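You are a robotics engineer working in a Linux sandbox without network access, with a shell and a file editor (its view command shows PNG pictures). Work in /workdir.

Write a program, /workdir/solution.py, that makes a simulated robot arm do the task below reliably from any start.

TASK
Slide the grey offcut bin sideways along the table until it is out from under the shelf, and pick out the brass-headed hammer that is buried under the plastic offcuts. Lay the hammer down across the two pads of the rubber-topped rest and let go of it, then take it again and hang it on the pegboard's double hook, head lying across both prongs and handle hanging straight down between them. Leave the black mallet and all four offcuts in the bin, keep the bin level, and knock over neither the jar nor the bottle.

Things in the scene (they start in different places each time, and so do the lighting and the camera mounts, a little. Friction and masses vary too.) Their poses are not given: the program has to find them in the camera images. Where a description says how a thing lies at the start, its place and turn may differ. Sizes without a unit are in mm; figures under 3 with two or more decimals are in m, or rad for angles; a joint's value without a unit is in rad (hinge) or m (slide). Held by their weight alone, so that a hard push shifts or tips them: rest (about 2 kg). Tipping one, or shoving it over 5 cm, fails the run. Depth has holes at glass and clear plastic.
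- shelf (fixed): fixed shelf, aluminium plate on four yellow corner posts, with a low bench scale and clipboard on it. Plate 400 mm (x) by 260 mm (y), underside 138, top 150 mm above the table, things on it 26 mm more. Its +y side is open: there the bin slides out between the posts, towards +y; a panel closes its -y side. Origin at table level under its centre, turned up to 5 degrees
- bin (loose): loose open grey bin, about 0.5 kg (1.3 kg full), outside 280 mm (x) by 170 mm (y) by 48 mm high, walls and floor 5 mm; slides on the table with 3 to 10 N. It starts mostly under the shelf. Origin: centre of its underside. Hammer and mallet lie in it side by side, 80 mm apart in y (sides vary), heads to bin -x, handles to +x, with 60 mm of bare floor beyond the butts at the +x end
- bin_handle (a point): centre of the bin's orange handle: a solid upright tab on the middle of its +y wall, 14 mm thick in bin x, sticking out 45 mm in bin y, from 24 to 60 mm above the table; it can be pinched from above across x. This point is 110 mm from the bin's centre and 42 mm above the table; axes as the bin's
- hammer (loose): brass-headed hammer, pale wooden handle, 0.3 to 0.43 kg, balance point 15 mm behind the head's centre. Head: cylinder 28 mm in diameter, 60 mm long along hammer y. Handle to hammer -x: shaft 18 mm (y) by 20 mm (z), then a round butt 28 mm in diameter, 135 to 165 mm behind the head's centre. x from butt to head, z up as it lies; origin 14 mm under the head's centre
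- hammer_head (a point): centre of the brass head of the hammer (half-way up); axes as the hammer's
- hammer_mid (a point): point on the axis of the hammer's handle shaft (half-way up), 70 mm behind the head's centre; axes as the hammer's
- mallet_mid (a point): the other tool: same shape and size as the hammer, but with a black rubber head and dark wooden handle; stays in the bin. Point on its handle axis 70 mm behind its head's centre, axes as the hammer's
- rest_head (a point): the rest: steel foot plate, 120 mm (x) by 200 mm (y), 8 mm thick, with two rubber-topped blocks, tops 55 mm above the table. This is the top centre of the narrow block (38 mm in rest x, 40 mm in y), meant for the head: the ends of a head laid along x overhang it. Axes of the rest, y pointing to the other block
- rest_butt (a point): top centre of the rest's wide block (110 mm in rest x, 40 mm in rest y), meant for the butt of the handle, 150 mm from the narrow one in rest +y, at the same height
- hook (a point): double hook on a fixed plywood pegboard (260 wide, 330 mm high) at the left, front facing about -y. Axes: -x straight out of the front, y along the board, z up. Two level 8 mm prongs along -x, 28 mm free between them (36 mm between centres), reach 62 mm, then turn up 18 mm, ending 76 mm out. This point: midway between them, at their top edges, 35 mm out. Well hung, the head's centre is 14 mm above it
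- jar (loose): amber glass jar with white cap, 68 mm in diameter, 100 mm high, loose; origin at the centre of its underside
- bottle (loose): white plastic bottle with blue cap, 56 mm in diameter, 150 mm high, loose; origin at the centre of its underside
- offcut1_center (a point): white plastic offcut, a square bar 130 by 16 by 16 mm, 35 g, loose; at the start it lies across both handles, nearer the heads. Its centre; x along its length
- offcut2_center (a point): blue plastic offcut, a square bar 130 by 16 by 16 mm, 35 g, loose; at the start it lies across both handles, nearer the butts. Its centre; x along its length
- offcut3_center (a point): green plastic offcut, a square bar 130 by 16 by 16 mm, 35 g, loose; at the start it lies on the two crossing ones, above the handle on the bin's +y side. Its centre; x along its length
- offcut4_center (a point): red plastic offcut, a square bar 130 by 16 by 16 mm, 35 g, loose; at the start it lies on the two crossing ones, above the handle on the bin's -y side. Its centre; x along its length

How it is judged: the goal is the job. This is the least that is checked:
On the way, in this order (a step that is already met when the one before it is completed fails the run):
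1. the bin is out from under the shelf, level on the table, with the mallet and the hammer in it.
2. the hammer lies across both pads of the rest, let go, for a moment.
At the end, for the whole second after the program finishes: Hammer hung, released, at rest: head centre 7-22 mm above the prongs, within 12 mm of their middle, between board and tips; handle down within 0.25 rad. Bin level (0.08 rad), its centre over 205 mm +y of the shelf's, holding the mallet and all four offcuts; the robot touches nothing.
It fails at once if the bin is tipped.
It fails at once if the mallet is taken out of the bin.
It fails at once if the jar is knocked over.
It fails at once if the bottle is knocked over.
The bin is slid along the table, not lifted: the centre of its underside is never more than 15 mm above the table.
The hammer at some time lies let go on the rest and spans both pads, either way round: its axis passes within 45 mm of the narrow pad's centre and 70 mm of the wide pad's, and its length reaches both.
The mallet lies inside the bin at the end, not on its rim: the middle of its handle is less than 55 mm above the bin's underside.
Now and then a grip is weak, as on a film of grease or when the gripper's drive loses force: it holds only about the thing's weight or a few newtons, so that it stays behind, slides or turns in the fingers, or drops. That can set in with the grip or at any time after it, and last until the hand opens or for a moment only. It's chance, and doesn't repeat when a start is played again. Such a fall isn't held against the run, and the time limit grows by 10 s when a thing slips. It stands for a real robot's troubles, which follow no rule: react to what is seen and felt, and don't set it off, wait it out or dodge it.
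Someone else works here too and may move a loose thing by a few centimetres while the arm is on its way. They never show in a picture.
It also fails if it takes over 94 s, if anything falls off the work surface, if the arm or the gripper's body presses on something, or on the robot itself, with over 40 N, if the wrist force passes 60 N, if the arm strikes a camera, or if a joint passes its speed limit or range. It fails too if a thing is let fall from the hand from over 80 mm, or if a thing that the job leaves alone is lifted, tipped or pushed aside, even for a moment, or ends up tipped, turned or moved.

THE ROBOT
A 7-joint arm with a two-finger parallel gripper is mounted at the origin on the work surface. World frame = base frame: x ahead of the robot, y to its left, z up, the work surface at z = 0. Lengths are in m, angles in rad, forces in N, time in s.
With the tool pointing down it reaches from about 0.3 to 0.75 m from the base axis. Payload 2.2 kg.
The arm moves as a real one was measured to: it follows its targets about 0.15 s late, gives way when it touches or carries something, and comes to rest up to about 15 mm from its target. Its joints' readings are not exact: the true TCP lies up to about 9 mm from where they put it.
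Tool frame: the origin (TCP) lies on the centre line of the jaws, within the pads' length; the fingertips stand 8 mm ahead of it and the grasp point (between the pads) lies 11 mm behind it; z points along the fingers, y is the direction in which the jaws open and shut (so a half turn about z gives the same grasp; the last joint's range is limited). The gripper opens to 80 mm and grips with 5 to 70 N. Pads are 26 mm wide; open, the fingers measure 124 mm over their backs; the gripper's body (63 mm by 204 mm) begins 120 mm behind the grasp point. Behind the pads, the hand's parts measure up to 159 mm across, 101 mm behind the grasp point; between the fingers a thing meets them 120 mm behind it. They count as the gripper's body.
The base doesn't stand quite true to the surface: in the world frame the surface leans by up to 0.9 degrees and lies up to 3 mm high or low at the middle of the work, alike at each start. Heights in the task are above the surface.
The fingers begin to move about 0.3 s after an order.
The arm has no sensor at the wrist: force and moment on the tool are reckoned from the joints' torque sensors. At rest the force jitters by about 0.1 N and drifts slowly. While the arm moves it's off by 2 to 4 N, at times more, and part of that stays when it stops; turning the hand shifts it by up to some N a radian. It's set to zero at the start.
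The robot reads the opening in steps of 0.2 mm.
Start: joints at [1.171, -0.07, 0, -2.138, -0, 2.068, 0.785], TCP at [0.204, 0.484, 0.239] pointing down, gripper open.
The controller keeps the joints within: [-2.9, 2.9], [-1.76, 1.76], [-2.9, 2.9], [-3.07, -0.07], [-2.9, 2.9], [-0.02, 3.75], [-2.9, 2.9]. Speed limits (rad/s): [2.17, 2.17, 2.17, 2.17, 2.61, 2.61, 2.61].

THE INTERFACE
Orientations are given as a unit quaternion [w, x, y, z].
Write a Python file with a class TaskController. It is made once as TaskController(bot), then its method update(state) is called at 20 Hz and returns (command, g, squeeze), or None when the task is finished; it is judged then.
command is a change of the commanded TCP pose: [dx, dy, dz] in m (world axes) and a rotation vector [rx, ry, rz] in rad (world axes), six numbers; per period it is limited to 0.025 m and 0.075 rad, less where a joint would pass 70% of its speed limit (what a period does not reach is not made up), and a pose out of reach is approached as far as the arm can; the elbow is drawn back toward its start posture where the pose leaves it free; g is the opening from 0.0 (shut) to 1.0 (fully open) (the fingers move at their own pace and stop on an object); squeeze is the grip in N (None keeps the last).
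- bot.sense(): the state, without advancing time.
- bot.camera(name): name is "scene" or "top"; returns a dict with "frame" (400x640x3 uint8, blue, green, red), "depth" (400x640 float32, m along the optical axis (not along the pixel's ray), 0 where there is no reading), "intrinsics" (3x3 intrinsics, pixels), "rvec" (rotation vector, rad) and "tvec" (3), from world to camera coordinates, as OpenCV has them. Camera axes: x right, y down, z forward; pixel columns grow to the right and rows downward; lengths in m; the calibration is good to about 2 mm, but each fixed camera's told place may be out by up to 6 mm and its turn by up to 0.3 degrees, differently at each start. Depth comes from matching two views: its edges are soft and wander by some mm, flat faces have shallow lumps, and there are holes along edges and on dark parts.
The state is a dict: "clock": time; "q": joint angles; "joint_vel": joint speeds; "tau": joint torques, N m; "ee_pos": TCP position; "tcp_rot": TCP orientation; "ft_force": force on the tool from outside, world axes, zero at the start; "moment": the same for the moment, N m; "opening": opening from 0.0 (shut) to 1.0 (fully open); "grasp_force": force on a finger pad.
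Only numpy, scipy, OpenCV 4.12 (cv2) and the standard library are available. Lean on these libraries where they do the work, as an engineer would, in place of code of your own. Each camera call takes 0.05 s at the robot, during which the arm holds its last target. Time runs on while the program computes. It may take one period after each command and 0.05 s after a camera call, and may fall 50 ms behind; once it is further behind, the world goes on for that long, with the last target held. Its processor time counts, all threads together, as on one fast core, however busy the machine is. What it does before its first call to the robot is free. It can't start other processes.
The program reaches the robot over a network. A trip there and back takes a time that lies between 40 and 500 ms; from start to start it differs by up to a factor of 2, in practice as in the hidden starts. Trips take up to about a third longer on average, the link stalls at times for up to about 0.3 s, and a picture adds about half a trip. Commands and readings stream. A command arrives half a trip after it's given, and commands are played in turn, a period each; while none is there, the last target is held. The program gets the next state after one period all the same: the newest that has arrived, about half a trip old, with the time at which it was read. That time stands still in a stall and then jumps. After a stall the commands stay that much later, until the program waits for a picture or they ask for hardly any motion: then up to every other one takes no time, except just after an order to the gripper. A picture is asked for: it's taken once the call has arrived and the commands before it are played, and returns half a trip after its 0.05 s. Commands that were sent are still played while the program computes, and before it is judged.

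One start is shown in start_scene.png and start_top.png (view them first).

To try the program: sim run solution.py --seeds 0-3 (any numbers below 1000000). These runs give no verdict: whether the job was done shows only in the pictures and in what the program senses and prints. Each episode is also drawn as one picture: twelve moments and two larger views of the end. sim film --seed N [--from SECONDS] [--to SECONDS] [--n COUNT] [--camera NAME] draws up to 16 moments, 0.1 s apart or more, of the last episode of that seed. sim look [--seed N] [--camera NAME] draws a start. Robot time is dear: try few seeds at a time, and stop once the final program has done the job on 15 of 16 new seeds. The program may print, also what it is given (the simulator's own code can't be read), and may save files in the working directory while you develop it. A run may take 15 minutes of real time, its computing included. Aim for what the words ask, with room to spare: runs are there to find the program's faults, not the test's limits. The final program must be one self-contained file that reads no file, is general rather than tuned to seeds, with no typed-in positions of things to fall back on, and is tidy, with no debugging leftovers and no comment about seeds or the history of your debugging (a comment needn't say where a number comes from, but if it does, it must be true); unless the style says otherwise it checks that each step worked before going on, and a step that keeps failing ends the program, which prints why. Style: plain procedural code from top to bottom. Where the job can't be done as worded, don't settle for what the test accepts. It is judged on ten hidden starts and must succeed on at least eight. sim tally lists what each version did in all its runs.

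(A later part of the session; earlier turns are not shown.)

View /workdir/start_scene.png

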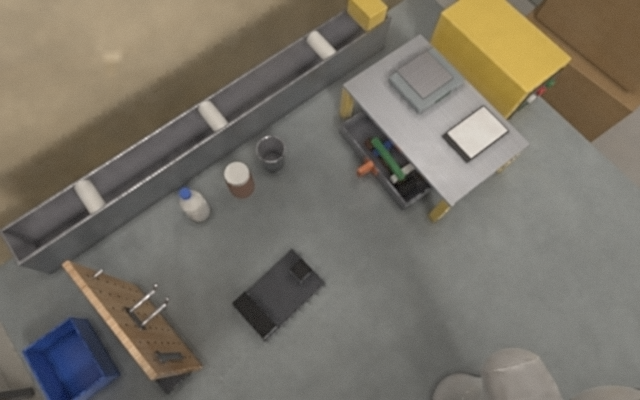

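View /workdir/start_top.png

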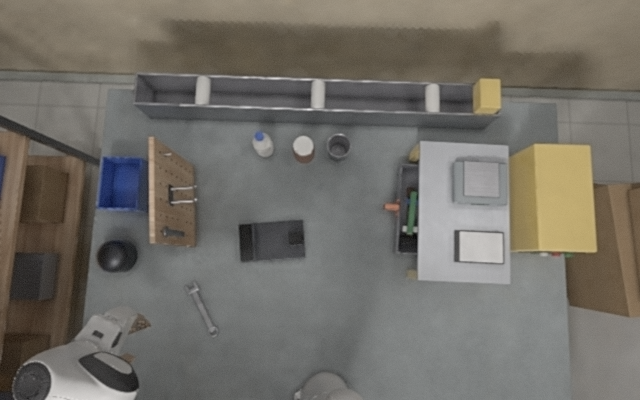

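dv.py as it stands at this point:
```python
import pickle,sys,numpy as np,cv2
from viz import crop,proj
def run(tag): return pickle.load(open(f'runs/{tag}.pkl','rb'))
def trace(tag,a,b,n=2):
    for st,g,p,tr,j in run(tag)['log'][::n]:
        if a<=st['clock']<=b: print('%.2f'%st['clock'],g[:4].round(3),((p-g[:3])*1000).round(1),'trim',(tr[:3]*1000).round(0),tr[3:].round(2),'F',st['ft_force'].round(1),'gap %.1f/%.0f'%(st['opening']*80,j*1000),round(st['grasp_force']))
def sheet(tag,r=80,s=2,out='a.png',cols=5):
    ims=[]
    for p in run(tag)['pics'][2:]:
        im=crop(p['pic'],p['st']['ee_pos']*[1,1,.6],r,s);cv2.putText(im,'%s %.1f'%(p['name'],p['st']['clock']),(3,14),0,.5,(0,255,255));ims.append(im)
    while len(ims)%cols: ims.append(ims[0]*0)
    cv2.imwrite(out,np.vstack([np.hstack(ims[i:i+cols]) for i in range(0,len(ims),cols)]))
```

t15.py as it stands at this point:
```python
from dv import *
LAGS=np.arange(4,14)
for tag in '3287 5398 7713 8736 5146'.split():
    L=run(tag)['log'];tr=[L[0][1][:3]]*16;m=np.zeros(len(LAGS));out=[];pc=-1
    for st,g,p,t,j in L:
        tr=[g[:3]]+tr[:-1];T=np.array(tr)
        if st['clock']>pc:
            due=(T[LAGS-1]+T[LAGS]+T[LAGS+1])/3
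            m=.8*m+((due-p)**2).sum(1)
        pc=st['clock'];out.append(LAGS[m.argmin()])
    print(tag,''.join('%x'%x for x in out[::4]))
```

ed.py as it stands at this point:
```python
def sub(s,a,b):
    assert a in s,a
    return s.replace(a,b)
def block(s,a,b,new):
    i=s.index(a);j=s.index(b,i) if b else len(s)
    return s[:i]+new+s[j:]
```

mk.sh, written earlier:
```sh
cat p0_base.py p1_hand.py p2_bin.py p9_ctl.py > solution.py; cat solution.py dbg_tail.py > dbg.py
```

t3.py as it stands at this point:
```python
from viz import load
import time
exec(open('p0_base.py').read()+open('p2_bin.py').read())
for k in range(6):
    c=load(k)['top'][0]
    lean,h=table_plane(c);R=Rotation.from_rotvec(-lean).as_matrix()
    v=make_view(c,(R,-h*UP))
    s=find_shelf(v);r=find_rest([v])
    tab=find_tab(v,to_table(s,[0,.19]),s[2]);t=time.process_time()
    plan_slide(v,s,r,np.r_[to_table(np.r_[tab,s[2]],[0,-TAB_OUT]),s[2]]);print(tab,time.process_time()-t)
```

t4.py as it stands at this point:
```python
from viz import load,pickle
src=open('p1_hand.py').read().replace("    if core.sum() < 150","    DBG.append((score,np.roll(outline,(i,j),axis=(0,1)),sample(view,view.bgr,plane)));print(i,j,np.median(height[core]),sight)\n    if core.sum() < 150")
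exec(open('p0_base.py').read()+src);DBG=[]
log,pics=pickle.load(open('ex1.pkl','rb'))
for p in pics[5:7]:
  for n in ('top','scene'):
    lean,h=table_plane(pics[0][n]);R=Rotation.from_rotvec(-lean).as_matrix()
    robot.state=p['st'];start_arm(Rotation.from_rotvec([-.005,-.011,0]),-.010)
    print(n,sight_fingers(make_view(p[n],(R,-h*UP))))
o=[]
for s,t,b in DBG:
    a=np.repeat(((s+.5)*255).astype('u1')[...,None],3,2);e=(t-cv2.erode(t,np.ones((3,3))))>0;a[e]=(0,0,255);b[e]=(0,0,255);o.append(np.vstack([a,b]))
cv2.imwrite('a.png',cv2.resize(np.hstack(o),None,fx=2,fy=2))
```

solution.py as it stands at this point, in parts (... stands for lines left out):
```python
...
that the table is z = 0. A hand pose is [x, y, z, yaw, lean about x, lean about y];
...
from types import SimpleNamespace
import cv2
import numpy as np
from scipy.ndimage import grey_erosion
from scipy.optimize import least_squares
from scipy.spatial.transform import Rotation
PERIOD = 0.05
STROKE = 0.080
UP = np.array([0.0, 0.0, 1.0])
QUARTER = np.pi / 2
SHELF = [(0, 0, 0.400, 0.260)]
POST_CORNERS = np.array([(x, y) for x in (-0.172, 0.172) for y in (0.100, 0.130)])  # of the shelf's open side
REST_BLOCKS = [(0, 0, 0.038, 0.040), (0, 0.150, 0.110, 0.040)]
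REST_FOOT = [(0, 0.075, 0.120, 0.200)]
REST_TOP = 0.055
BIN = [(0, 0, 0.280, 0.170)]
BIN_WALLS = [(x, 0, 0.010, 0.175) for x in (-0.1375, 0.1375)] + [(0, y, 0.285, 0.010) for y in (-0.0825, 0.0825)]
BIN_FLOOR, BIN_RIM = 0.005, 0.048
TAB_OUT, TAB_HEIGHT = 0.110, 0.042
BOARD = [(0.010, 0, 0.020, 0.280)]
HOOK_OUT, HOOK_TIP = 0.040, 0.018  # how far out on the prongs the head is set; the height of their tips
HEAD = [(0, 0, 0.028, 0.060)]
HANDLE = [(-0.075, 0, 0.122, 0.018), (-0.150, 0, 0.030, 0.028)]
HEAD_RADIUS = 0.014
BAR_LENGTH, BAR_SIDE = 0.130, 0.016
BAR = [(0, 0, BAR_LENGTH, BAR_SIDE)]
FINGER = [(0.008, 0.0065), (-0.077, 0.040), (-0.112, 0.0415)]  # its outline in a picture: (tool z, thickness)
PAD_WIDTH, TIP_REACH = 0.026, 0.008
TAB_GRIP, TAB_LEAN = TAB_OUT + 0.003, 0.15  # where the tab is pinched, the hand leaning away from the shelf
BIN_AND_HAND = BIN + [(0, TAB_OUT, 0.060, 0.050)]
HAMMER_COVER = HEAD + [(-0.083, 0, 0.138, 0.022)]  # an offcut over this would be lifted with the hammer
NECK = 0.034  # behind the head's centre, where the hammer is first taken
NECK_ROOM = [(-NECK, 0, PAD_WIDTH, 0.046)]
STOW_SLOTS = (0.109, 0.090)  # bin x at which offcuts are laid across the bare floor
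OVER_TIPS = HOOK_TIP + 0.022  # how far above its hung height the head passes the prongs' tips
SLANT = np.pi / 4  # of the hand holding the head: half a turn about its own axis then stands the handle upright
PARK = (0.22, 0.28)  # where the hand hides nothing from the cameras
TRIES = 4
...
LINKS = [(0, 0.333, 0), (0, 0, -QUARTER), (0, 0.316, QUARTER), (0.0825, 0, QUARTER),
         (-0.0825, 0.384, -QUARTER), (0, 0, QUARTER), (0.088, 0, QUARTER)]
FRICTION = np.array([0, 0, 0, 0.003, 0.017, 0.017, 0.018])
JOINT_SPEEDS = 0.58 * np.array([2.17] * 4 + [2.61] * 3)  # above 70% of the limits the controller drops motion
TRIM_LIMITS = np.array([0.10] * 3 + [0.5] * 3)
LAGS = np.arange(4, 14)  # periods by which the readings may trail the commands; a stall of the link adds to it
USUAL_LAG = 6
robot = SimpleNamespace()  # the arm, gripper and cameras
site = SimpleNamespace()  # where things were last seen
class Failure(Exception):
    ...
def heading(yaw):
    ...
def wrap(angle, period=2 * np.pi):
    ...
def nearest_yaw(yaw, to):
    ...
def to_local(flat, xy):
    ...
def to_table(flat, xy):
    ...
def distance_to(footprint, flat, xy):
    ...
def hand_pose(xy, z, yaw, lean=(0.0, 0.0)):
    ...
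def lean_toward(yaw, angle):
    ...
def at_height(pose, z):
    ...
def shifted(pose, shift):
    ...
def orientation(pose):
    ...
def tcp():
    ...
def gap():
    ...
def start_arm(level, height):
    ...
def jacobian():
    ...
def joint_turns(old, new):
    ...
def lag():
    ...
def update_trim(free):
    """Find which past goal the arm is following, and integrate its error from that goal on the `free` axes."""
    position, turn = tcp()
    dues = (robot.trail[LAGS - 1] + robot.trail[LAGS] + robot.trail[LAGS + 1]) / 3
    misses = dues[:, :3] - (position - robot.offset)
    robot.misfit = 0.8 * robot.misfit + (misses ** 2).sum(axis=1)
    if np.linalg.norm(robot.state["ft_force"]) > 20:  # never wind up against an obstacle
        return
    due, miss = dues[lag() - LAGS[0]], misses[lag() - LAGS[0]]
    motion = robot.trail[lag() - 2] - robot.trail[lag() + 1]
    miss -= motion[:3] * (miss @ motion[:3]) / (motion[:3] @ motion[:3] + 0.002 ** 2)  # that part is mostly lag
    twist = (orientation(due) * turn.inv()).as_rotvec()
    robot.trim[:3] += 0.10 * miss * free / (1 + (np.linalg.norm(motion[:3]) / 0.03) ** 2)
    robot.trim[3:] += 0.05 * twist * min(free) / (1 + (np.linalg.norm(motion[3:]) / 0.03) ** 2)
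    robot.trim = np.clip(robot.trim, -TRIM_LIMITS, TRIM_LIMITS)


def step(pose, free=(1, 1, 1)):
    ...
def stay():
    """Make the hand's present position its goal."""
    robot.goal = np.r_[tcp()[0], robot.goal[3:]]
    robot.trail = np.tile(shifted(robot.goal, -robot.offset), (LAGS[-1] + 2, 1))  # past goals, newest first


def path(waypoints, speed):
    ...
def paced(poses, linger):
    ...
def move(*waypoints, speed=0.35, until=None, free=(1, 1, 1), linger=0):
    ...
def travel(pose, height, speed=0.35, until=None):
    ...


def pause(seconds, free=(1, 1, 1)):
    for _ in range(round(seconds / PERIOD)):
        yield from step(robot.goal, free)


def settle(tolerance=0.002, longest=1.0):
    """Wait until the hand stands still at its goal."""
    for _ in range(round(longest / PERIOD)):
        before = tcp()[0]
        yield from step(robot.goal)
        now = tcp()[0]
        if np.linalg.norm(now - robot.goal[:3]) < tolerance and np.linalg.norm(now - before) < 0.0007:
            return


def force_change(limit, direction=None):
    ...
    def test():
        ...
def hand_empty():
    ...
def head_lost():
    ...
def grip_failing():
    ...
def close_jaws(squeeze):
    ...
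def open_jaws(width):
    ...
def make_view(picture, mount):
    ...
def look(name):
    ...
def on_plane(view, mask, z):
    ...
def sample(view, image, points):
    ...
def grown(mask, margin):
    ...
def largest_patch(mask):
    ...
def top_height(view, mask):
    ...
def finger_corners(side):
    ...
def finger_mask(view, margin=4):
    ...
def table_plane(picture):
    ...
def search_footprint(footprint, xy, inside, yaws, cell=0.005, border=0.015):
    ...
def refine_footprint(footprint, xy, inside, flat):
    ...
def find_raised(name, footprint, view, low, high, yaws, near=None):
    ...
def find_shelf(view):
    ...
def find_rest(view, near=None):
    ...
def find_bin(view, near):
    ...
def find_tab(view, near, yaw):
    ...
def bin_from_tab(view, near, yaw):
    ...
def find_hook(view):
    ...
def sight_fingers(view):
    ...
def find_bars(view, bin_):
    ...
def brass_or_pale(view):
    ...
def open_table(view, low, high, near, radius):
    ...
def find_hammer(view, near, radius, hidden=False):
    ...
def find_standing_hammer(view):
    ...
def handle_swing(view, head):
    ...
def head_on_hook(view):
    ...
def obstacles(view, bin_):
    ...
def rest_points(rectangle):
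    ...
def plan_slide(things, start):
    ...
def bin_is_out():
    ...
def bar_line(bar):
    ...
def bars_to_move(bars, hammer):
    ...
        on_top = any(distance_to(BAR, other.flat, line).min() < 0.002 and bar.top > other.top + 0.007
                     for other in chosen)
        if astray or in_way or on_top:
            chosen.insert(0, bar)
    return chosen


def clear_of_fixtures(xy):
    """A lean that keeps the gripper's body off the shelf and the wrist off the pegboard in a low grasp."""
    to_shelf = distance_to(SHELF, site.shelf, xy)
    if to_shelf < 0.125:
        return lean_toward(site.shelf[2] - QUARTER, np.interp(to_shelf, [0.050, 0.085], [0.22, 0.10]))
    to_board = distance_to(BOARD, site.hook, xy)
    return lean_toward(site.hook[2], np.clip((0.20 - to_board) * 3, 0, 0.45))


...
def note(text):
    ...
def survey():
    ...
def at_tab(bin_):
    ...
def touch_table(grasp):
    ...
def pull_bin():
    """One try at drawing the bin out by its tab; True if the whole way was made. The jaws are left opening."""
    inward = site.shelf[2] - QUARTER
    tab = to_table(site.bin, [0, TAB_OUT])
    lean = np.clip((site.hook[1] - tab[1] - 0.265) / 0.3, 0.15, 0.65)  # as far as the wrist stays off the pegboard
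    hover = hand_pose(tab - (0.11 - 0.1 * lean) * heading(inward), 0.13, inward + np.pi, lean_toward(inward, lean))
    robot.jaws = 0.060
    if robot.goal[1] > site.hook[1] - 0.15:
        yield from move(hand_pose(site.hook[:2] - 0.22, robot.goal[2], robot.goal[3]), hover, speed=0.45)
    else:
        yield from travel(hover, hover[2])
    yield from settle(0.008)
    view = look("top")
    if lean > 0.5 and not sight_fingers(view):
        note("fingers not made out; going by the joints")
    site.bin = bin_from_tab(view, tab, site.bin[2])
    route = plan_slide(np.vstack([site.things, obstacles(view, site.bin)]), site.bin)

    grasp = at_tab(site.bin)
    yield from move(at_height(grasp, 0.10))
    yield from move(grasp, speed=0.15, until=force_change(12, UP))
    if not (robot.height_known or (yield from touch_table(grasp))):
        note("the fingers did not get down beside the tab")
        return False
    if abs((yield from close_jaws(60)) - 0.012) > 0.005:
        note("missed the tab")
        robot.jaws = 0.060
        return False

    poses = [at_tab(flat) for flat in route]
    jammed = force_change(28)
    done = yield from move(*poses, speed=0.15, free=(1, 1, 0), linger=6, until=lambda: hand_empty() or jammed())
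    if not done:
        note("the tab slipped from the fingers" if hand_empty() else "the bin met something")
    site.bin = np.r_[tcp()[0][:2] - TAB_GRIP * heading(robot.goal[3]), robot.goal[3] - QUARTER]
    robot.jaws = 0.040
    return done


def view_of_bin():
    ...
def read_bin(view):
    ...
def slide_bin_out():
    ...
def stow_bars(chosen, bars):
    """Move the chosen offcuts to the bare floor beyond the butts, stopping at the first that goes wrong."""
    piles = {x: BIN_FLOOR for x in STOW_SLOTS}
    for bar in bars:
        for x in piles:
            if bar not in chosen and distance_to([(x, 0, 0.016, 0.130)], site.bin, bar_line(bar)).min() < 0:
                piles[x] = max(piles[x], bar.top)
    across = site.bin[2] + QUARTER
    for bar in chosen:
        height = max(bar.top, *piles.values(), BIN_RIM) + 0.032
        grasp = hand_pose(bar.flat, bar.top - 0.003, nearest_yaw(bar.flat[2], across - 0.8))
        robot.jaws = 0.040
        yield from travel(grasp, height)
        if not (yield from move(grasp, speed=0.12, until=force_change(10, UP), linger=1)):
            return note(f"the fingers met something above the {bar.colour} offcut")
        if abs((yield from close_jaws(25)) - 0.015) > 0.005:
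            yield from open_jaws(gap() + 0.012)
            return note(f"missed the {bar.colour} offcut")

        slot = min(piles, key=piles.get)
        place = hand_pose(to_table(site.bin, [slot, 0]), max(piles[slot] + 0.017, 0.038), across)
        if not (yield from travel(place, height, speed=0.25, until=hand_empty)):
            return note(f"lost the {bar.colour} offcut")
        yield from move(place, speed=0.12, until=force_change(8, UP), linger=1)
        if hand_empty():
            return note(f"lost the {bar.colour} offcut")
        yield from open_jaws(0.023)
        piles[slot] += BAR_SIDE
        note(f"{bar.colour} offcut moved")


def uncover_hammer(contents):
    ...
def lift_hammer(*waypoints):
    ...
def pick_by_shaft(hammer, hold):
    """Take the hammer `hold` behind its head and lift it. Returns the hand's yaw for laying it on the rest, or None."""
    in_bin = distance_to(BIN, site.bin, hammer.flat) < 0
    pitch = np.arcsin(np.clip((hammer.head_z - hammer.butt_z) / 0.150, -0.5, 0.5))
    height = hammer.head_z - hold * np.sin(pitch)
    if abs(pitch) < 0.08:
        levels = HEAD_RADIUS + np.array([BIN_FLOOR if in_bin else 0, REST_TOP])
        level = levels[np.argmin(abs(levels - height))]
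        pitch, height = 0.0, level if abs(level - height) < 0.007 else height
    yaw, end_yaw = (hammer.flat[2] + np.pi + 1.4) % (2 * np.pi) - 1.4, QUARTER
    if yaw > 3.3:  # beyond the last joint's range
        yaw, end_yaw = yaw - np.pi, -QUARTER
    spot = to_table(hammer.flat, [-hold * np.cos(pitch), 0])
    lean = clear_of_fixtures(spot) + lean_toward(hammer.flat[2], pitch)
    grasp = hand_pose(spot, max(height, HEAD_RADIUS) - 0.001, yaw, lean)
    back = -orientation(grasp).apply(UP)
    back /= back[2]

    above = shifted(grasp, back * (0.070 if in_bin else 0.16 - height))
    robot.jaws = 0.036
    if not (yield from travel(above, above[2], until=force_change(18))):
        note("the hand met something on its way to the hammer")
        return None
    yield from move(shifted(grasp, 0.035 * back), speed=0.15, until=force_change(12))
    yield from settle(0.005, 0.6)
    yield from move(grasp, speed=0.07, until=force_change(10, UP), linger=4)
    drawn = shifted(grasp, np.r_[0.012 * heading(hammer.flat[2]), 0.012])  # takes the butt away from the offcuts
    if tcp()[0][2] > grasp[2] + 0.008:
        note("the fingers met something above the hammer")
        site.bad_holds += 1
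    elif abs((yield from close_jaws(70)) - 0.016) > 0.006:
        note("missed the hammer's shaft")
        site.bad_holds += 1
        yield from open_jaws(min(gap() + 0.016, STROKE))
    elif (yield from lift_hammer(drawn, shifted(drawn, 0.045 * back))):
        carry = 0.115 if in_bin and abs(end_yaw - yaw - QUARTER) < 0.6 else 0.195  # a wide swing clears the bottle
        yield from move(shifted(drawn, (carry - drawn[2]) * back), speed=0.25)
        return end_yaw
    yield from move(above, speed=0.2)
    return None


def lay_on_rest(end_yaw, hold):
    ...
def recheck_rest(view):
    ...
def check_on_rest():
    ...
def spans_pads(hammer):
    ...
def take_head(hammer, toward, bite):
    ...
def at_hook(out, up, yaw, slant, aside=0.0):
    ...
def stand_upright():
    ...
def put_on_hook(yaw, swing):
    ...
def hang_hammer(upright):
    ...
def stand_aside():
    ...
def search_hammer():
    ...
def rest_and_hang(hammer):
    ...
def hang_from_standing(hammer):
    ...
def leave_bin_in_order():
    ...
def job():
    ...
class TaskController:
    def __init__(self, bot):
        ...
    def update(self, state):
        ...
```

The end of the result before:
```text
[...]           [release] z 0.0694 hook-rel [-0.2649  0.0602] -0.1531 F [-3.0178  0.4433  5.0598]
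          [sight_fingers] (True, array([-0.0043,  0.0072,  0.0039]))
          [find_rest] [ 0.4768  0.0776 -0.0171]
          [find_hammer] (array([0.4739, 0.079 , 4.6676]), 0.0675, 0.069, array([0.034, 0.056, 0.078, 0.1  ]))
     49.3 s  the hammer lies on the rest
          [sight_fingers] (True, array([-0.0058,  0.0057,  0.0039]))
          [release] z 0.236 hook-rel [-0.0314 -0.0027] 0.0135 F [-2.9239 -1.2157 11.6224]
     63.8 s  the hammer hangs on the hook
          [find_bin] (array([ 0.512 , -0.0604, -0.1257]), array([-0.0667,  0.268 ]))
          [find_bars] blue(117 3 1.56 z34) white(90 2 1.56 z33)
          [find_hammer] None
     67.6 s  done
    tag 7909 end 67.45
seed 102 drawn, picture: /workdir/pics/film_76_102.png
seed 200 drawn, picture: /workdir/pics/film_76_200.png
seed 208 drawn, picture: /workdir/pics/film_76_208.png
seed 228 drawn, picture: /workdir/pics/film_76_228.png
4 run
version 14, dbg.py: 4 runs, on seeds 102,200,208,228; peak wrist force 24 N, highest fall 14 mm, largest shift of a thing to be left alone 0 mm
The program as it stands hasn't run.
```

```bash
cd /workdir && python -c "
from dv import *
trace('5725',7.0,12,3);print();trace('5725',13,14.6,2);print();trace('5725',24,32,5)
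r=run('5725');P=r['pics']
import solution as S
class B:
    i=0
    def camera(s,n): s.i+=1;return P[s.i-1]['pic']
S.robot.bot=B();S.robot.state=P[0]['st'];S.survey();print(S.site.shelf)
v=S.make_view(P[0]['pic'],S.robot.mounts['top'])
X,Y=np.mgrid[280:-280:-1,300:-200:-1]*.001
pts=np.dstack([S.to_table(S.site.shelf,np.dstack([X,Y])),0*X+.15])
z=S.sample(v,v.z,pts);im=S.sample(v,v.bgr,pts)
cv2.imwrite('a.png',np.hstack([im,cv2.applyColorMap(np.clip(np.nan_to_num(z-.13)*4000,0,255).astype(np.uint8),2),cv2.resize(crop(P[3]['pic'],np.array([.46,-.05,.05]),100,2),(560,560))]))
" | cut -c1-150
```

View /workdir/a.png

```text
7.00 [ 0.505 -0.1    0.042  1.548] [ 3.2 -1.5 -2.2] trim [ 5. -2.  2.] [-0. -0.  0.] F [-0.1 -0.3 -0.6] gap 31.2/0 0
7.15 [ 0.505 -0.1    0.042  1.548] [ 2.2 -1.6 -2.6] trim [ 5. -2.  2.] [-0. -0.  0.] F [-3.   1.1  3.7] gap 16.3/0 2
7.29 [ 0.505 -0.099  0.042  1.548] [ 2.1 -3.  -2.8] trim [ 5. -2.  2.] [-0. -0.  0.] F [-0.9  1.1  2.6] gap 11.9/0 60
7.44 [ 0.501 -0.086  0.042  1.548] [  5.4 -15.7  -2.8] trim [ 5. -2.  2.] [-0. -0.  0.] F [-1.3  1.   2.8] gap 11.9/0 60
7.60 [ 0.5   -0.064  0.042  1.548] [  6.6 -37.7  -2.8] trim [ 4. -1.  2.] [-0. -0.  0.] F [-1.9 -0.1  3.1] gap 11.9/0 60
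7.75 [ 0.501 -0.042  0.042  1.549] [  6.6 -58.3  -2.8] trim [ 4. -1.  2.] [-0. -0.  0.] F [-0.2 -5.6  1.4] gap 11.9/0 60
7.90 [ 0.494 -0.022  0.042  1.573] [ 13.1 -62.   -2.9] trim [ 3. -1.  2.] [-0. -0.  0.] F [-0.  -5.4  1.5] gap 11.9/0 60
8.05 [ 0.48  -0.005  0.042  1.619] [ 28.  -50.3  -3.1] trim [ 2. -1.  2.] [-0. -0.  0.] F [ 0.8 -3.3  0.8] gap 11.9/0 60
8.19 [0.466 0.012 0.042 1.645] [ 39.8 -44.1  -3.1] trim [ 0. -1.  2.] [-0. -0.  0.] F [ 1.3 -2.1 -0.4] gap 11.9/0 60
8.35 [0.465 0.032 0.042 1.606] [ 32.4 -46.   -3.3] trim [-1. -2.  2.] [-0. -0.  0.] F [ 3.6 -2.9 -0. ] gap 11.9/0 60
8.50 [0.465 0.048 0.042 1.559] [ 18.1 -46.5  -3.4] trim [-2. -3.  2.] [-0. -0.  0.] F [ 3.2 -2.4 -1.5] gap 11.9/0 60
8.65 [0.463 0.052 0.042 1.548] [  5.9 -31.7  -3.5] trim [-3. -4.  2.] [-0. -0.  0.] F [-0.5 -3.3 -3. ] gap 11.9/0 60
8.80 [0.463 0.052 0.042 1.548] [  2.8 -14.9  -3.6] trim [-3. -4.  2.] [-0. -0.  0.] F [ 1.6 -3.7 -2.5] gap 11.7/0 60
8.94 [0.463 0.052 0.042 1.548] [ 1.4 -9.8 -3.7] trim [-3. -3.  2.] [-0. -0.  0.] F [ 1.5 -4.7  0.4] gap 11.7/0 62
9.10 [0.463 0.052 0.042 1.548] [ 1.3 -9.5 -3.7] trim [-3. -3.  2.] [-0. -0.  0.] F [ 1.6 -3.8 -0.6] gap 11.7/40 62
9.57 [0.463 0.052 0.045 1.548] [-0.7 -9.2 -7.4] trim [-3. -2.  3.] [-0. -0.  0.] F [-2.3 -1.   2.7] gap 17.9/40 2
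9.71 [0.463 0.049 0.071 1.527] [ -3.9  -6.2 -32.4] trim [-2.  1.  4.] [ 0. -0. -0.] F [-2.1 -0.5  0.9] gap 31.4/40 1
9.87 [0.461 0.035 0.089 1.398] [ -2.5  10.  -45.7] trim [-0.  3.  4.] [ 0. -0. -0.] F [-1.2 -1.5 -3.7] gap 39.6/40 1
10.02 [0.458 0.014 0.089 1.204] [  5.3  32.3 -20.6] trim [-0.  4.  4.] [ 0. -0.  0.] F [ 0.   1.6 -0.3] gap 40.0/40 0
10.17 [ 0.456 -0.008  0.089  1.011] [11.1 43.2  3.7] trim [-1.  4.  4.] [ 0. -0.  0.] F [0.8 2.5 1.3] gap 40.0/40 0
10.32 [ 0.453 -0.029  0.089  0.817] [ 8.  40.2  5.7] trim [-2.  4.  2.] [ 0. -0.  0.] F [0.2 1.2 0.1] gap 40.0/40 0
10.47 [ 0.451 -0.051  0.089  0.623] [ 5.  38.4  1.1] trim [-2.  4.  2.] [ 0. -0.  0.] F [0.4 1.7 0.3] gap 40.0/40 0
10.62 [ 0.448 -0.072  0.089  0.429] [ 4.8 39.  -1. ] trim [-2.  4.  2.] [ 0. -0.  0.] F [ 0.2  2.2 -1. ] gap 40.0/40 0
10.76 [ 0.445 -0.093  0.089  0.237] [ 4.8 39.8 -0.9] trim [-2.  4.  2.] [ 0. -0.  0.] F [1.6 1.6 0.3] gap 40.0/40 0
10.92 [ 0.444 -0.106  0.089  0.126] [ 2.  28.4 -0.6] trim [-2.  4.  2.] [ 0. -0.  0.] F [-0.6  1.4  0.2] gap 40.0/40 0
11.07 [ 0.444 -0.107  0.085  0.114] [-2.4  9.1  2.8] trim [-1.  4.  3.] [ 0. -0.  0.] F [ 0.2 -0.   1.1] gap 40.0/40 0
11.22 [ 0.444 -0.107  0.071  0.114] [-2.   5.5 18.5] trim [-0.  3.  3.] [ 0. -0. -0.] F [1.2 1.2 1.3] gap 40.0/40 0
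11.37 [ 0.444 -0.107  0.057  0.114] [-0.5  5.3 31.7] trim [-0.  2.  3.] [ 0. -0. -0.] F [-0.4  2.1  3.8] gap 40.0/40 2
11.52 [ 0.444 -0.1    0.095  0.114] [  1.1   1.7 -13.1] trim [-0.  1.  3.] [-0.   -0.   -0.01] F [-1.1  9.2 13.8] gap 40.0/40 8
11.67 [ 0.444 -0.096  0.134  0.112] [  0.7   2.3 -60.4] trim [-1. -0.  5.] [-0.   -0.   -0.01] F [ 0.7  2.3 -1.5] gap 40.0/40 1
11.82 [ 0.444 -0.065  0.155  0.094] [  4.4 -30.5 -63.9] trim [-1. -2.  5.] [-0.   -0.   -0.01] F [-0.1  0.7 -3.1] gap 40.0/40 0
11.97 [ 0.444 -0.012  0.155  0.063] [  9.6 -78.6 -16.7] trim [-2. -2.  5.] [-0.   -0.   -0.01] F [ 1.6 -2.6  2.5] gap 40.0/40 0

13.04 [0.443 0.051 0.139 0.025] [-4.1 47.4 17.1] trim [ 0. -1.  2.] [-0.    0.   -0.01] F [-0.4  2.2 -0.3] gap 40.0/40 0
13.13 [0.443 0.018 0.129 0.043] [-3.5 75.8 27.3] trim [ 1. -1.  2.] [-0.    0.   -0.01] F [-1.   3.8  1.1] gap 40.0/40 0
13.24 [ 0.443 -0.015  0.118  0.062] [-1.8 87.2 33. ] trim [ 1. -1.  1.] [-0.    0.   -0.01] F [-0.4  4.6  1.5] gap 40.0/40 0
13.34 [ 0.443 -0.049  0.108  0.08 ] [-0.8 84.5 32.6] trim [ 1. -1.  1.] [-0.    0.   -0.01] F [1.1 1.8 0.1] gap 40.0/40 0
13.44 [ 0.444 -0.08   0.098  0.098] [-1.4 77.  29.8] trim [ 1. -1.  1.] [-0.    0.   -0.01] F [ 0.5 -0.   0.3] gap 40.0/40 0
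13.54 [ 0.444 -0.1    0.092  0.109] [-2.5 62.2 24.7] trim [ 1. -1.  1.] [-0.    0.   -0.01] F [-0.3  1.  -0.8] gap 40.0/40 0
13.63 [ 0.444 -0.107  0.09   0.112] [-3.3 40.4 17.9] trim [ 1. -1.  0.] [-0.    0.   -0.01] F [-0.5 -0.   0.5] gap 40.0/40 0
13.74 [ 0.444 -0.107  0.086  0.112] [-5.2 11.8 11.5] trim [ 1. -1. -0.] [-0.    0.   -0.01] F [-0.7 -1.1 -1. ] gap 40.0/40 0
13.84 [ 0.444 -0.107  0.078  0.112] [-4.1  3.7 15.8] trim [ 2. -1. -0.] [-0.  0. -0.] F [0.8 4.3 0.9] gap 39.8/40 1
13.94 [ 0.444 -0.107  0.066  0.112] [-1.8  4.1 26.8] trim [ 3. -1. -1.] [-0.  0. -0.] F [0.4 2.3 2.5] gap 40.0/40 1
14.04 [ 0.444 -0.107  0.058  0.112] [-1.   4.6 30.9] trim [ 3. -2. -1.] [-0.  0. -0.] F [-1.1  4.8  7.5] gap 40.0/40 5
14.14 [ 0.444 -0.101  0.097  0.112] [  1.3   1.3 -12.9] trim [ 3. -2. -0.] [-0.  0.  0.] F [-2.9  9.7 16. ] gap 40.0/40 9
14.24 [ 0.444 -0.101  0.121  0.112] [  4.    4.  -41.4] trim [ 3. -2. -0.] [-0.  0.  0.] F [-1.2 11.6 19. ] gap 40.0/40 10
14.34 [ 0.443 -0.09   0.145  0.107] [  4.5  -5.3 -64.5] trim [ 2. -3. -0.] [-0.  0.  0.] F [-0.5  2.3 -2.4] gap 40.0/40 1
14.44 [ 0.443 -0.065  0.155  0.094] [  7.1 -34.4 -61.8] trim [ 1. -3. -0.] [-0.  0.  0.] F [ 0.7  1.1 -3. ] gap 40.0/40 0
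14.54 [ 0.442 -0.03   0.155  0.077] [ 11.5 -70.4 -35.8] trim [ 1. -3. -0.] [-0.  0.  0.] F [ 2.2 -2.6 -0.7] gap 40.0/40 0

24.01 [ 0.469 -0.099  0.09   0.393] [34.8  7.1 -5.9] trim [-1.  1.  2.] [-0.01  0.    0.01] F [ 1.9 -0.4 -0.1] gap 40.0/40 0
24.26 [ 0.446 -0.106  0.09   0.132] [28.3  7.8 -2.3] trim [-1.  2.  4.] [-0.01 -0.    0.01] F [1.5 1.6 0.3] gap 40.0/40 0
24.52 [ 0.444 -0.107  0.083  0.11 ] [4.9 4.6 7.5] trim [-1.  1.  4.] [-0.01 -0.    0.01] F [0.7 0.1 0.8] gap 40.0/40 0
24.77 [ 0.444 -0.107  0.058  0.11 ] [ 0.8  4.  31.4] trim [-1. -1.  4.] [-0.01 -0.    0.01] F [3.  0.6 1.8] gap 40.0/40 1
25.02 [ 0.446 -0.103  0.12   0.11 ] [  1.3   0.6 -37.3] trim [-1. -1.  4.] [-0.01 -0.    0.01] F [-4.8  6.7 21.6] gap 40.0/40 8
25.27 [ 0.445 -0.05   0.155  0.08 ] [  4.4 -51.9 -45. ] trim [-2. -2.  4.] [-0.01  0.    0.  ] F [ 0.2 -0.8 -2.8] gap 40.0/40 0
25.52 [0.445 0.037 0.155 0.031] [  7.5 -91.1   5.7] trim [-3. -2.  3.] [-0.01  0.   -0.  ] F [ 2.2 -2.2  1.1] gap 40.0/40 0
25.76 [ 0.444  0.1    0.155 -0.004] [  3.5 -58.8   3.4] trim [-4. -2.  3.] [-0.01  0.   -0.  ] F [ 1.4  1.  -0.6] gap 40.0/40 0
26.02 [0.444 0.103 0.155 0.007] [-6.8  1.2  2.9] trim [-2. -2.  2.] [-0.01  0.   -0.01] F [-0.3  3.1 -0.5] gap 40.0/60 0
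26.41 [0.447 0.107 0.151 0.254] [-6.7 -7.4  5.2] trim [ 0. -1.  2.] [-0.01  0.   -0.01] F [ 0.2 -0.1  0.6] gap 40.0/60 0
26.66 [0.451 0.113 0.146 0.578] [-5.6 -7.2  8.8] trim [ 1. -1.  1.] [-0.01  0.   -0.01] F [0.6 1.1 0.9] gap 49.9/60 0
26.90 [0.454 0.118 0.14  0.903] [-4.2 -6.1  8.4] trim [ 1. -1.  1.] [-0.01  0.01 -0.01] F [ 0.6 -0.   0.6] gap 59.8/60 0
27.16 [0.458 0.124 0.135 1.227] [-5.5 -6.6  5.5] trim [ 1. -1.  0.] [-0.01  0.01 -0.01] F [-0.7 -0.5  0.6] gap 60.0/60 0
27.41 [0.462 0.129 0.131 1.511] [-5.6 -6.1  4.4] trim [ 1. -1.  1.] [-0.01  0.01 -0.01] F [-0.4  0.1 -0.7] gap 60.0/60 0
27.66 [0.462 0.129 0.13  1.548] [-1.9 -1.4  0.9] trim [ 2. -1.  1.] [-0.01  0.01 -0.01] F [ 0.4 -0.1 -0.8] gap 60.0/60 0
28.11 [0.462 0.109 0.123 1.557] [ 0.5 18.5  7. ] trim [ 2. -1.  1.] [-0.01  0.01 -0.01] F [-0.3  0.8 -0.9] gap 60.0/60 0
28.36 [0.462 0.047 0.102 1.585] [ 1.8 65.6 25.1] trim [ 2. -0.  1.] [-0.01  0.01 -0.01] F [-0.1  4.2  1.5] gap 60.0/60 0
28.61 [0.462 0.042 0.091 1.587] [ 2.6 -1.8  9.1] trim [ 1. -0.  1.] [-0.  0. -0.] F [ 0.4 -4.2 -0.4] gap 60.0/60 0
28.86 [0.462 0.042 0.055 1.587] [ 2.1 -1.2 37.5] trim [-0.  2.  1.] [-0. -0. -0.] F [0.2 0.6 1.9] gap 60.0/60 0
29.11 [0.462 0.042 0.042 1.587] [-4.4  2.6 20.1] trim [0. 1. 1.] [-0. -0. -0.] F [-0.9  0.5 -0.7] gap 60.0/0 0
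29.36 [0.462 0.042 0.042 1.587] [-3.3  1.7 -0.6] trim [0. 1. 1.] [-0. -0. -0.] F [-0.1 -0.4 -0. ] gap 60.0/0 0
29.61 [0.462 0.042 0.042 1.587] [-1.   2.   0.4] trim [0. 1. 1.] [-0. -0. -0.] F [ 1.6 -0.8 -0.7] gap 50.1/0 1
29.86 [0.462 0.042 0.042 1.587] [-0.1  2.   0.9] trim [0. 1. 1.] [-0. -0. -0.] F [0.5 0.5 0. ] gap 25.4/0 0
30.11 [0.462 0.044 0.042 1.581] [0.2 0.8 1. ] trim [0. 1. 1.] [-0. -0. -0.] F [ 0.9  0.1 -0.2] gap 10.9/0 60
30.36 [0.463 0.052 0.042 1.548] [-0.4 -6.9  1. ] trim [-0.  1.  1.] [-0. -0. -0.] F [ 0.8 -1.8 -0.6] gap 11.5/0 45
30.60 [0.463 0.052 0.042 1.548] [-0.6 -5.   1. ] trim [-0.  1.  1.] [-0. -0. -0.] F [ 2.3 -3.3  0.2] gap 11.5/0 45
31.10 [0.463 0.052 0.042 1.548] [-0.8 -3.8  1. ] trim [-0.  1.  1.] [-0. -0. -0.] F [ 1.4 -2.9  0.7] gap 12.3/40 21
31.35 [0.463 0.05  0.072 1.528] [ -3.9   0.6 -29.7] trim [1. 1. 0.] [-0. -0. -0.] F [-1.6 -1.8  1. ] gap 34.8/40 1
31.60 [0.459 0.022 0.09  1.271] [  5.1  28.5 -32.1] trim [2. 2. 0.] [-0. -0.  0.] F [-0.5  2.1 -2.2] gap 40.0/40 0
31.84 [ 0.454 -0.013  0.09   0.948] [14.7 40.9  1.2] trim [0. 2. 1.] [-0. -0.  0.] F [0.5 1.4 1.9] gap 40.0/40 0
[ 0.49515306 -0.29206964 -0.02277404]
```

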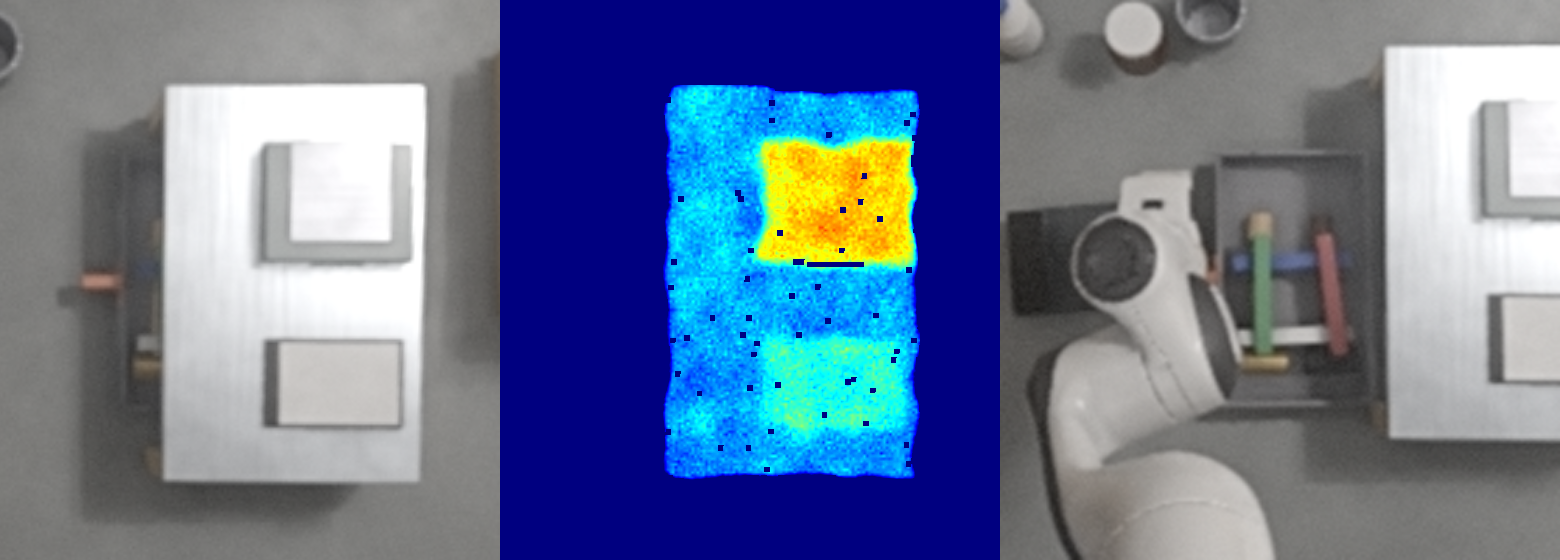

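```bash
cd /workdir && cat > t15.py <<'E'
from dv import *
LAGS=np.arange(4,14)
for tag in '5725 5146 5398 7909 3287'.split():
    L=run(tag)['log']
    for mode in (0,1):
        tr=[L[0][1][:3]]*16;m=np.zeros(len(LAGS));out=[];pc=-1;last=0
        for st,g,p,t,j in L:
            tr=[g[:3]]+tr[:-1];T=np.array(tr)
            if st['clock']>pc:
                miss=(T[LAGS-1]+T[LAGS]+T[LAGS+1])/3-p
                m=.8*m+(miss**2).sum(1) if mode==0 else .9*m+((miss-last)**2).sum(1)
                last=miss
            pc=st['clock'];out.append(LAGS[m.argmin()])
        print(tag,mode,''.join('%x'%x for x in out[::4])[:230])
E
python t15.py
```

```text
5725 0 45665556666666655446888999bd7888888a988888999666665568665555555556665555555555665555555555555676666666665556776666668c65555555666665555666666469bb766655557965555555555466555
5725 1 4566666666666666565667777778ba99999988889877767777756676666555555576665555555566665555555666666777776666666667777766777665555555555666666666666666667777666676665555555576665
5146 0 4566555555555555455566667795666666776666666666666555567777765566666655555666666666777777787788777777778988888999996556665555577666666666656655556666555555554444555566666666787877665555555555555554445545555555444444799aaaaaa9aaba99
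5146 1 4565566666555555655555555558777777767777755566666666666666666777776666666666666666677777888888888888888988888888887677666666666666666666666666666666666665555555555555555555787777666666655555555555555555556555555556777888888aaaa999
5398 0 4566665666666666554466667786777777776666666666665555777777666666666655567777887887777756667777776655677777777777666666667887777777776766666666677666666665555555556766666667aaaa998888888999996667777877944676544444666666666666588787
5398 1 45666677777666667666666666687777777777776666666666667777777777777666666677777777777777777777777766666777777777777777766678777777777777777777777777666666665555566666666666679999998888888777777676777766644677777666666666666666688876
7909 0 4566655666666666454566667686666665666666666666655555566666666666666655557777776677777776666666666555677776666677667665555556655555566666667666555557776666666667666666555666655555555555556666666666669888777666777777776566667778a446
7909 1 45666677776666666666666666677777777776777666666666666666666677777666666677777776666666677777776666666777777777767666666666666666666666666677766666677776666666676776666666666666666566655666666666666687777777777776666766666666667456
3287 0 456655556666666645445556665666666555556666666665544449bbbbbbabbbbbbbbbaaaaaaaccccbbbbbccccccc6abaabbabbaaaaaaaaccccbbbbbbbbbcabbbbaaaaabbbaaaaaaaaaaa6566665555766555555555445555666666667887777666777788888544666679aabd4459aa9877777
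3287 1 4565566666666666656555566676666666666777766666666666688bbbbbbbbcccccbbbbbbbbbbccccccbbbbbbbbbbcbccccccbbbbbbbbbcccccccccccccbbcbbbbbbbbbbbbbaaaaaaaaa67766666666666666665555555555555555568777766666666555555566666777759d479aaaaaaaaa
```

```bash
cd /workdir && cat > e25.py <<'E'
from ed import *
a,b,c=[open(f).read() for f in ('p0_base.py','p1_hand.py','p2_bin.py')]
a=sub(a,"    robot.misfit = 0.8 * robot.misfit + (misses ** 2).sum(axis=1)\n","    robot.misfit = 0.9 * robot.misfit + ((misses - robot.misses) ** 2).sum(axis=1)  # at the true lag it is steady\n    robot.misses = misses\n")
a=sub(a,"# past goals, newest first\n","# past goals, newest first\n    robot.misses = np.zeros((len(LAGS), 3))\n")
a=sub(a,"def settle(tolerance=0.002, longest=1.0):","def settle(tolerance=0.002, longest=1.0, free=(1, 1, 1)):")
a=sub(a,"""        yield from step(robot.goal)
        now = tcp()[0]
        if np.linalg.norm(now - robot.goal[:3]) < tolerance""","""        yield from step(robot.goal, free)
        now = tcp()[0]
        if np.linalg.norm((now - robot.goal[:3]) * free) < tolerance""")
c=sub(c,"""    if not done:
        note("the tab slipped""","""    if done:
        yield from settle(0.004, 0.6, free=(1, 1, 0))
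    else:
        note("the tab slipped""")
c=block(c,"def clear_of_fixtures","    to_board =",'''def clear_of_fixtures(xy, z):
    """A lean that keeps the hand off the shelf's edge, and the wrist off the pegboard, in a grasp from above."""
    to_shelf = distance_to(SHELF, site.shelf, xy)
    upright_from = 0.150 if z < 0.030 else 0.090  # low down the gripper's body needs room, higher up only the fingers
    if to_shelf < upright_from:
        return lean_toward(site.shelf[2] - QUARTER, np.interp(to_shelf, [0.050, upright_from], [0.22, 0]))
''')
c=sub(c,"clear_of_fixtures(spot)","clear_of_fixtures(spot, height)")
c=sub(c,"nearest_yaw(bar.flat[2], across - 0.8))","nearest_yaw(bar.flat[2], across - 0.8),\n                          clear_of_fixtures(bar.flat, bar.top))")
for f,s in zip(('p0_base.py','p1_hand.py','p2_bin.py'),(a,b,c)): open(f,'w').write(s)
E
python e25.py; sh mk.sh; awk 'length>120' solution.py; sim run dbg.py --seeds 102,213 2>&1 | grep -v "offcut moved\|find_hook\|swing"; sim tally | tail -2
```

```text
seed 102: ran (63.09 s, 0.67 s of it while the program computed)
  peaks (forces smoothed over 0.04 s; joint_speed as a share of its limit): {'wrist_N': 18.76, 'joint_speed': 0.75}; upsets: ['rest was moved 26 mm at 1.7 s']
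  printed:
          [find_rest] [0.5226 0.0617 0.0878]
          [find_rest] [0.5141 0.06   0.064 ]
          [sight_fingers] (True, array([-0.0002,  0.0061,  0.0021]))
          [find_bin] (array([ 0.4573, -0.0591, -0.0367]), array([-0.0432,  0.232 ]))
          [find_bars] red(-19 -41 0.13 z58) green(-16 33 0.02 z59) blue(17 4 1.59 z40) white(-64 8 1.62 z43)
          [find_hammer] (array([ 0.3649, -0.0218,  3.1191]), 0.0195, 0.0194, array([0.056, 0.078, 0.034, 0.1  ]))
     10.1 s  the bin is out
          [find_bin] (array([ 0.4561, -0.0593, -0.0258]), array([-0.0444,  0.2318]))
          [find_bars] blue(88 2 1.61 z32) white(115 -5 1.56 z34)
          [find_hammer] (array([ 0.3656, -0.0177,  3.1031]), 0.0163, 0.0217, array([0.034, 0.056, 0.078, 0.1  ]))
          [find_rest] [0.5033 0.0897 0.1034]
     38.9 s  the rest has been moved
          [release] z 0.069 hook-rel [-0.2542  0.0309] -0.1515 F [-3.2563 -0.2872  9.7568]
          [sight_fingers] (True, array([0.0041, 0.0049, 0.0066]))
          [find_rest] [0.5019 0.09   0.0897]
          [find_hammer] (array([0.5038, 0.0865, 4.8234]), 0.0654, 0.0687, array([0.034, 0.056, 0.078, 0.1  ]))
     43.8 s  the hammer lies on the rest
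          [sight_fingers] (True, array([0.0001, 0.0047, 0.0066]))
          [release] z 0.2308 hook-rel [-0.0327 -0.0018] 0.0103 F [ 1.1187 -0.9429  0.0592]
     58.0 s  the hammer hangs on the hook
          [find_bin] (array([ 0.4557, -0.0589, -0.0337]), array([-0.0447,  0.2322]))
          [find_bars] blue(88 3 1.61 z32) white(117 -4 1.57 z33)
          [find_hammer] None
     61.7 s  done
    tag 5725 end 61.5583
seed 213: ran (62.21 s, 0.65 s of it while the program computed)
  peaks (forces smoothed over 0.04 s; joint_speed as a share of its limit): {'wrist_N': 13.83, 'joint_speed': 0.74}
  printed:
          [find_rest] [ 0.5455  0.1109 -0.0424]
          [find_rest] [ 0.5544  0.1014 -0.019 ]
          [sight_fingers] (True, array([-0.0112,  0.011 ,  0.0112]))
          [find_bin] (array([ 0.4898, -0.0356,  0.0873]), array([-0.0729,  0.2678]))
          [find_bars] red(-24 -43 0.02 z57) green(-24 43 -0.02 z57) blue(23 -6 1.64 z40) white(-64 3 1.58 z42)
          [find_hammer] None
      9.3 s  the bin is out
          [find_bin] (array([ 0.4894, -0.0364,  0.1058]), array([-0.0733,  0.267 ]))
          [find_bars] blue(89 2 1.57 z32) white(116 2 1.58 z34)
          [find_hammer] (array([ 0.3904, -0.0077,  3.2817]), 0.0151, 0.0185, array([0.034, 0.056, 0.078, 0.1  ]))
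          [find_rest] [ 0.5462  0.1117 -0.0293]
          [release] z 0.0703 hook-rel [-0.2757 -0.0103] -0.1492 F [-5.023  -3.0382  9.2252]
          [sight_fingers] (True, array([-0.0075,  0.0069,  0.0073]))
          [find_rest] [ 0.5486  0.1116 -0.0165]
          [find_hammer] (array([0.546 , 0.1079, 4.66  ]), 0.0665, 0.0711, array([0.034, 0.056, 0.078, 0.1  ]))
     42.8 s  the hammer lies on the rest
          [sight_fingers] (True, array([-0.0093,  0.0066,  0.0073]))
          [release] z 0.2335 hook-rel [-0.0326 -0.002 ] 0.014 F [ 3.997  -2.0247 -0.8787]
     57.0 s  the hammer hangs on the hook
          [find_bin] (array([ 0.4898, -0.035 ,  0.1074]), array([-0.0729,  0.2684]))
          [find_bars] blue(89 -0 1.57 z31) white(115 0 1.57 z34)
          [find_hammer] None
     60.8 s  done
    tag 9083 end 60.6833
seed 102 drawn, picture: /workdir/pics/film_78_102.png
seed 213 drawn, picture: /workdir/pics/film_78_213.png
2 run
version 15, dbg.py: 2 runs, on seeds 102,213; peak wrist force 19 N, highest fall 12 mm, largest shift of a thing to be left alone 0 mm
The program as it stands hasn't run.
```

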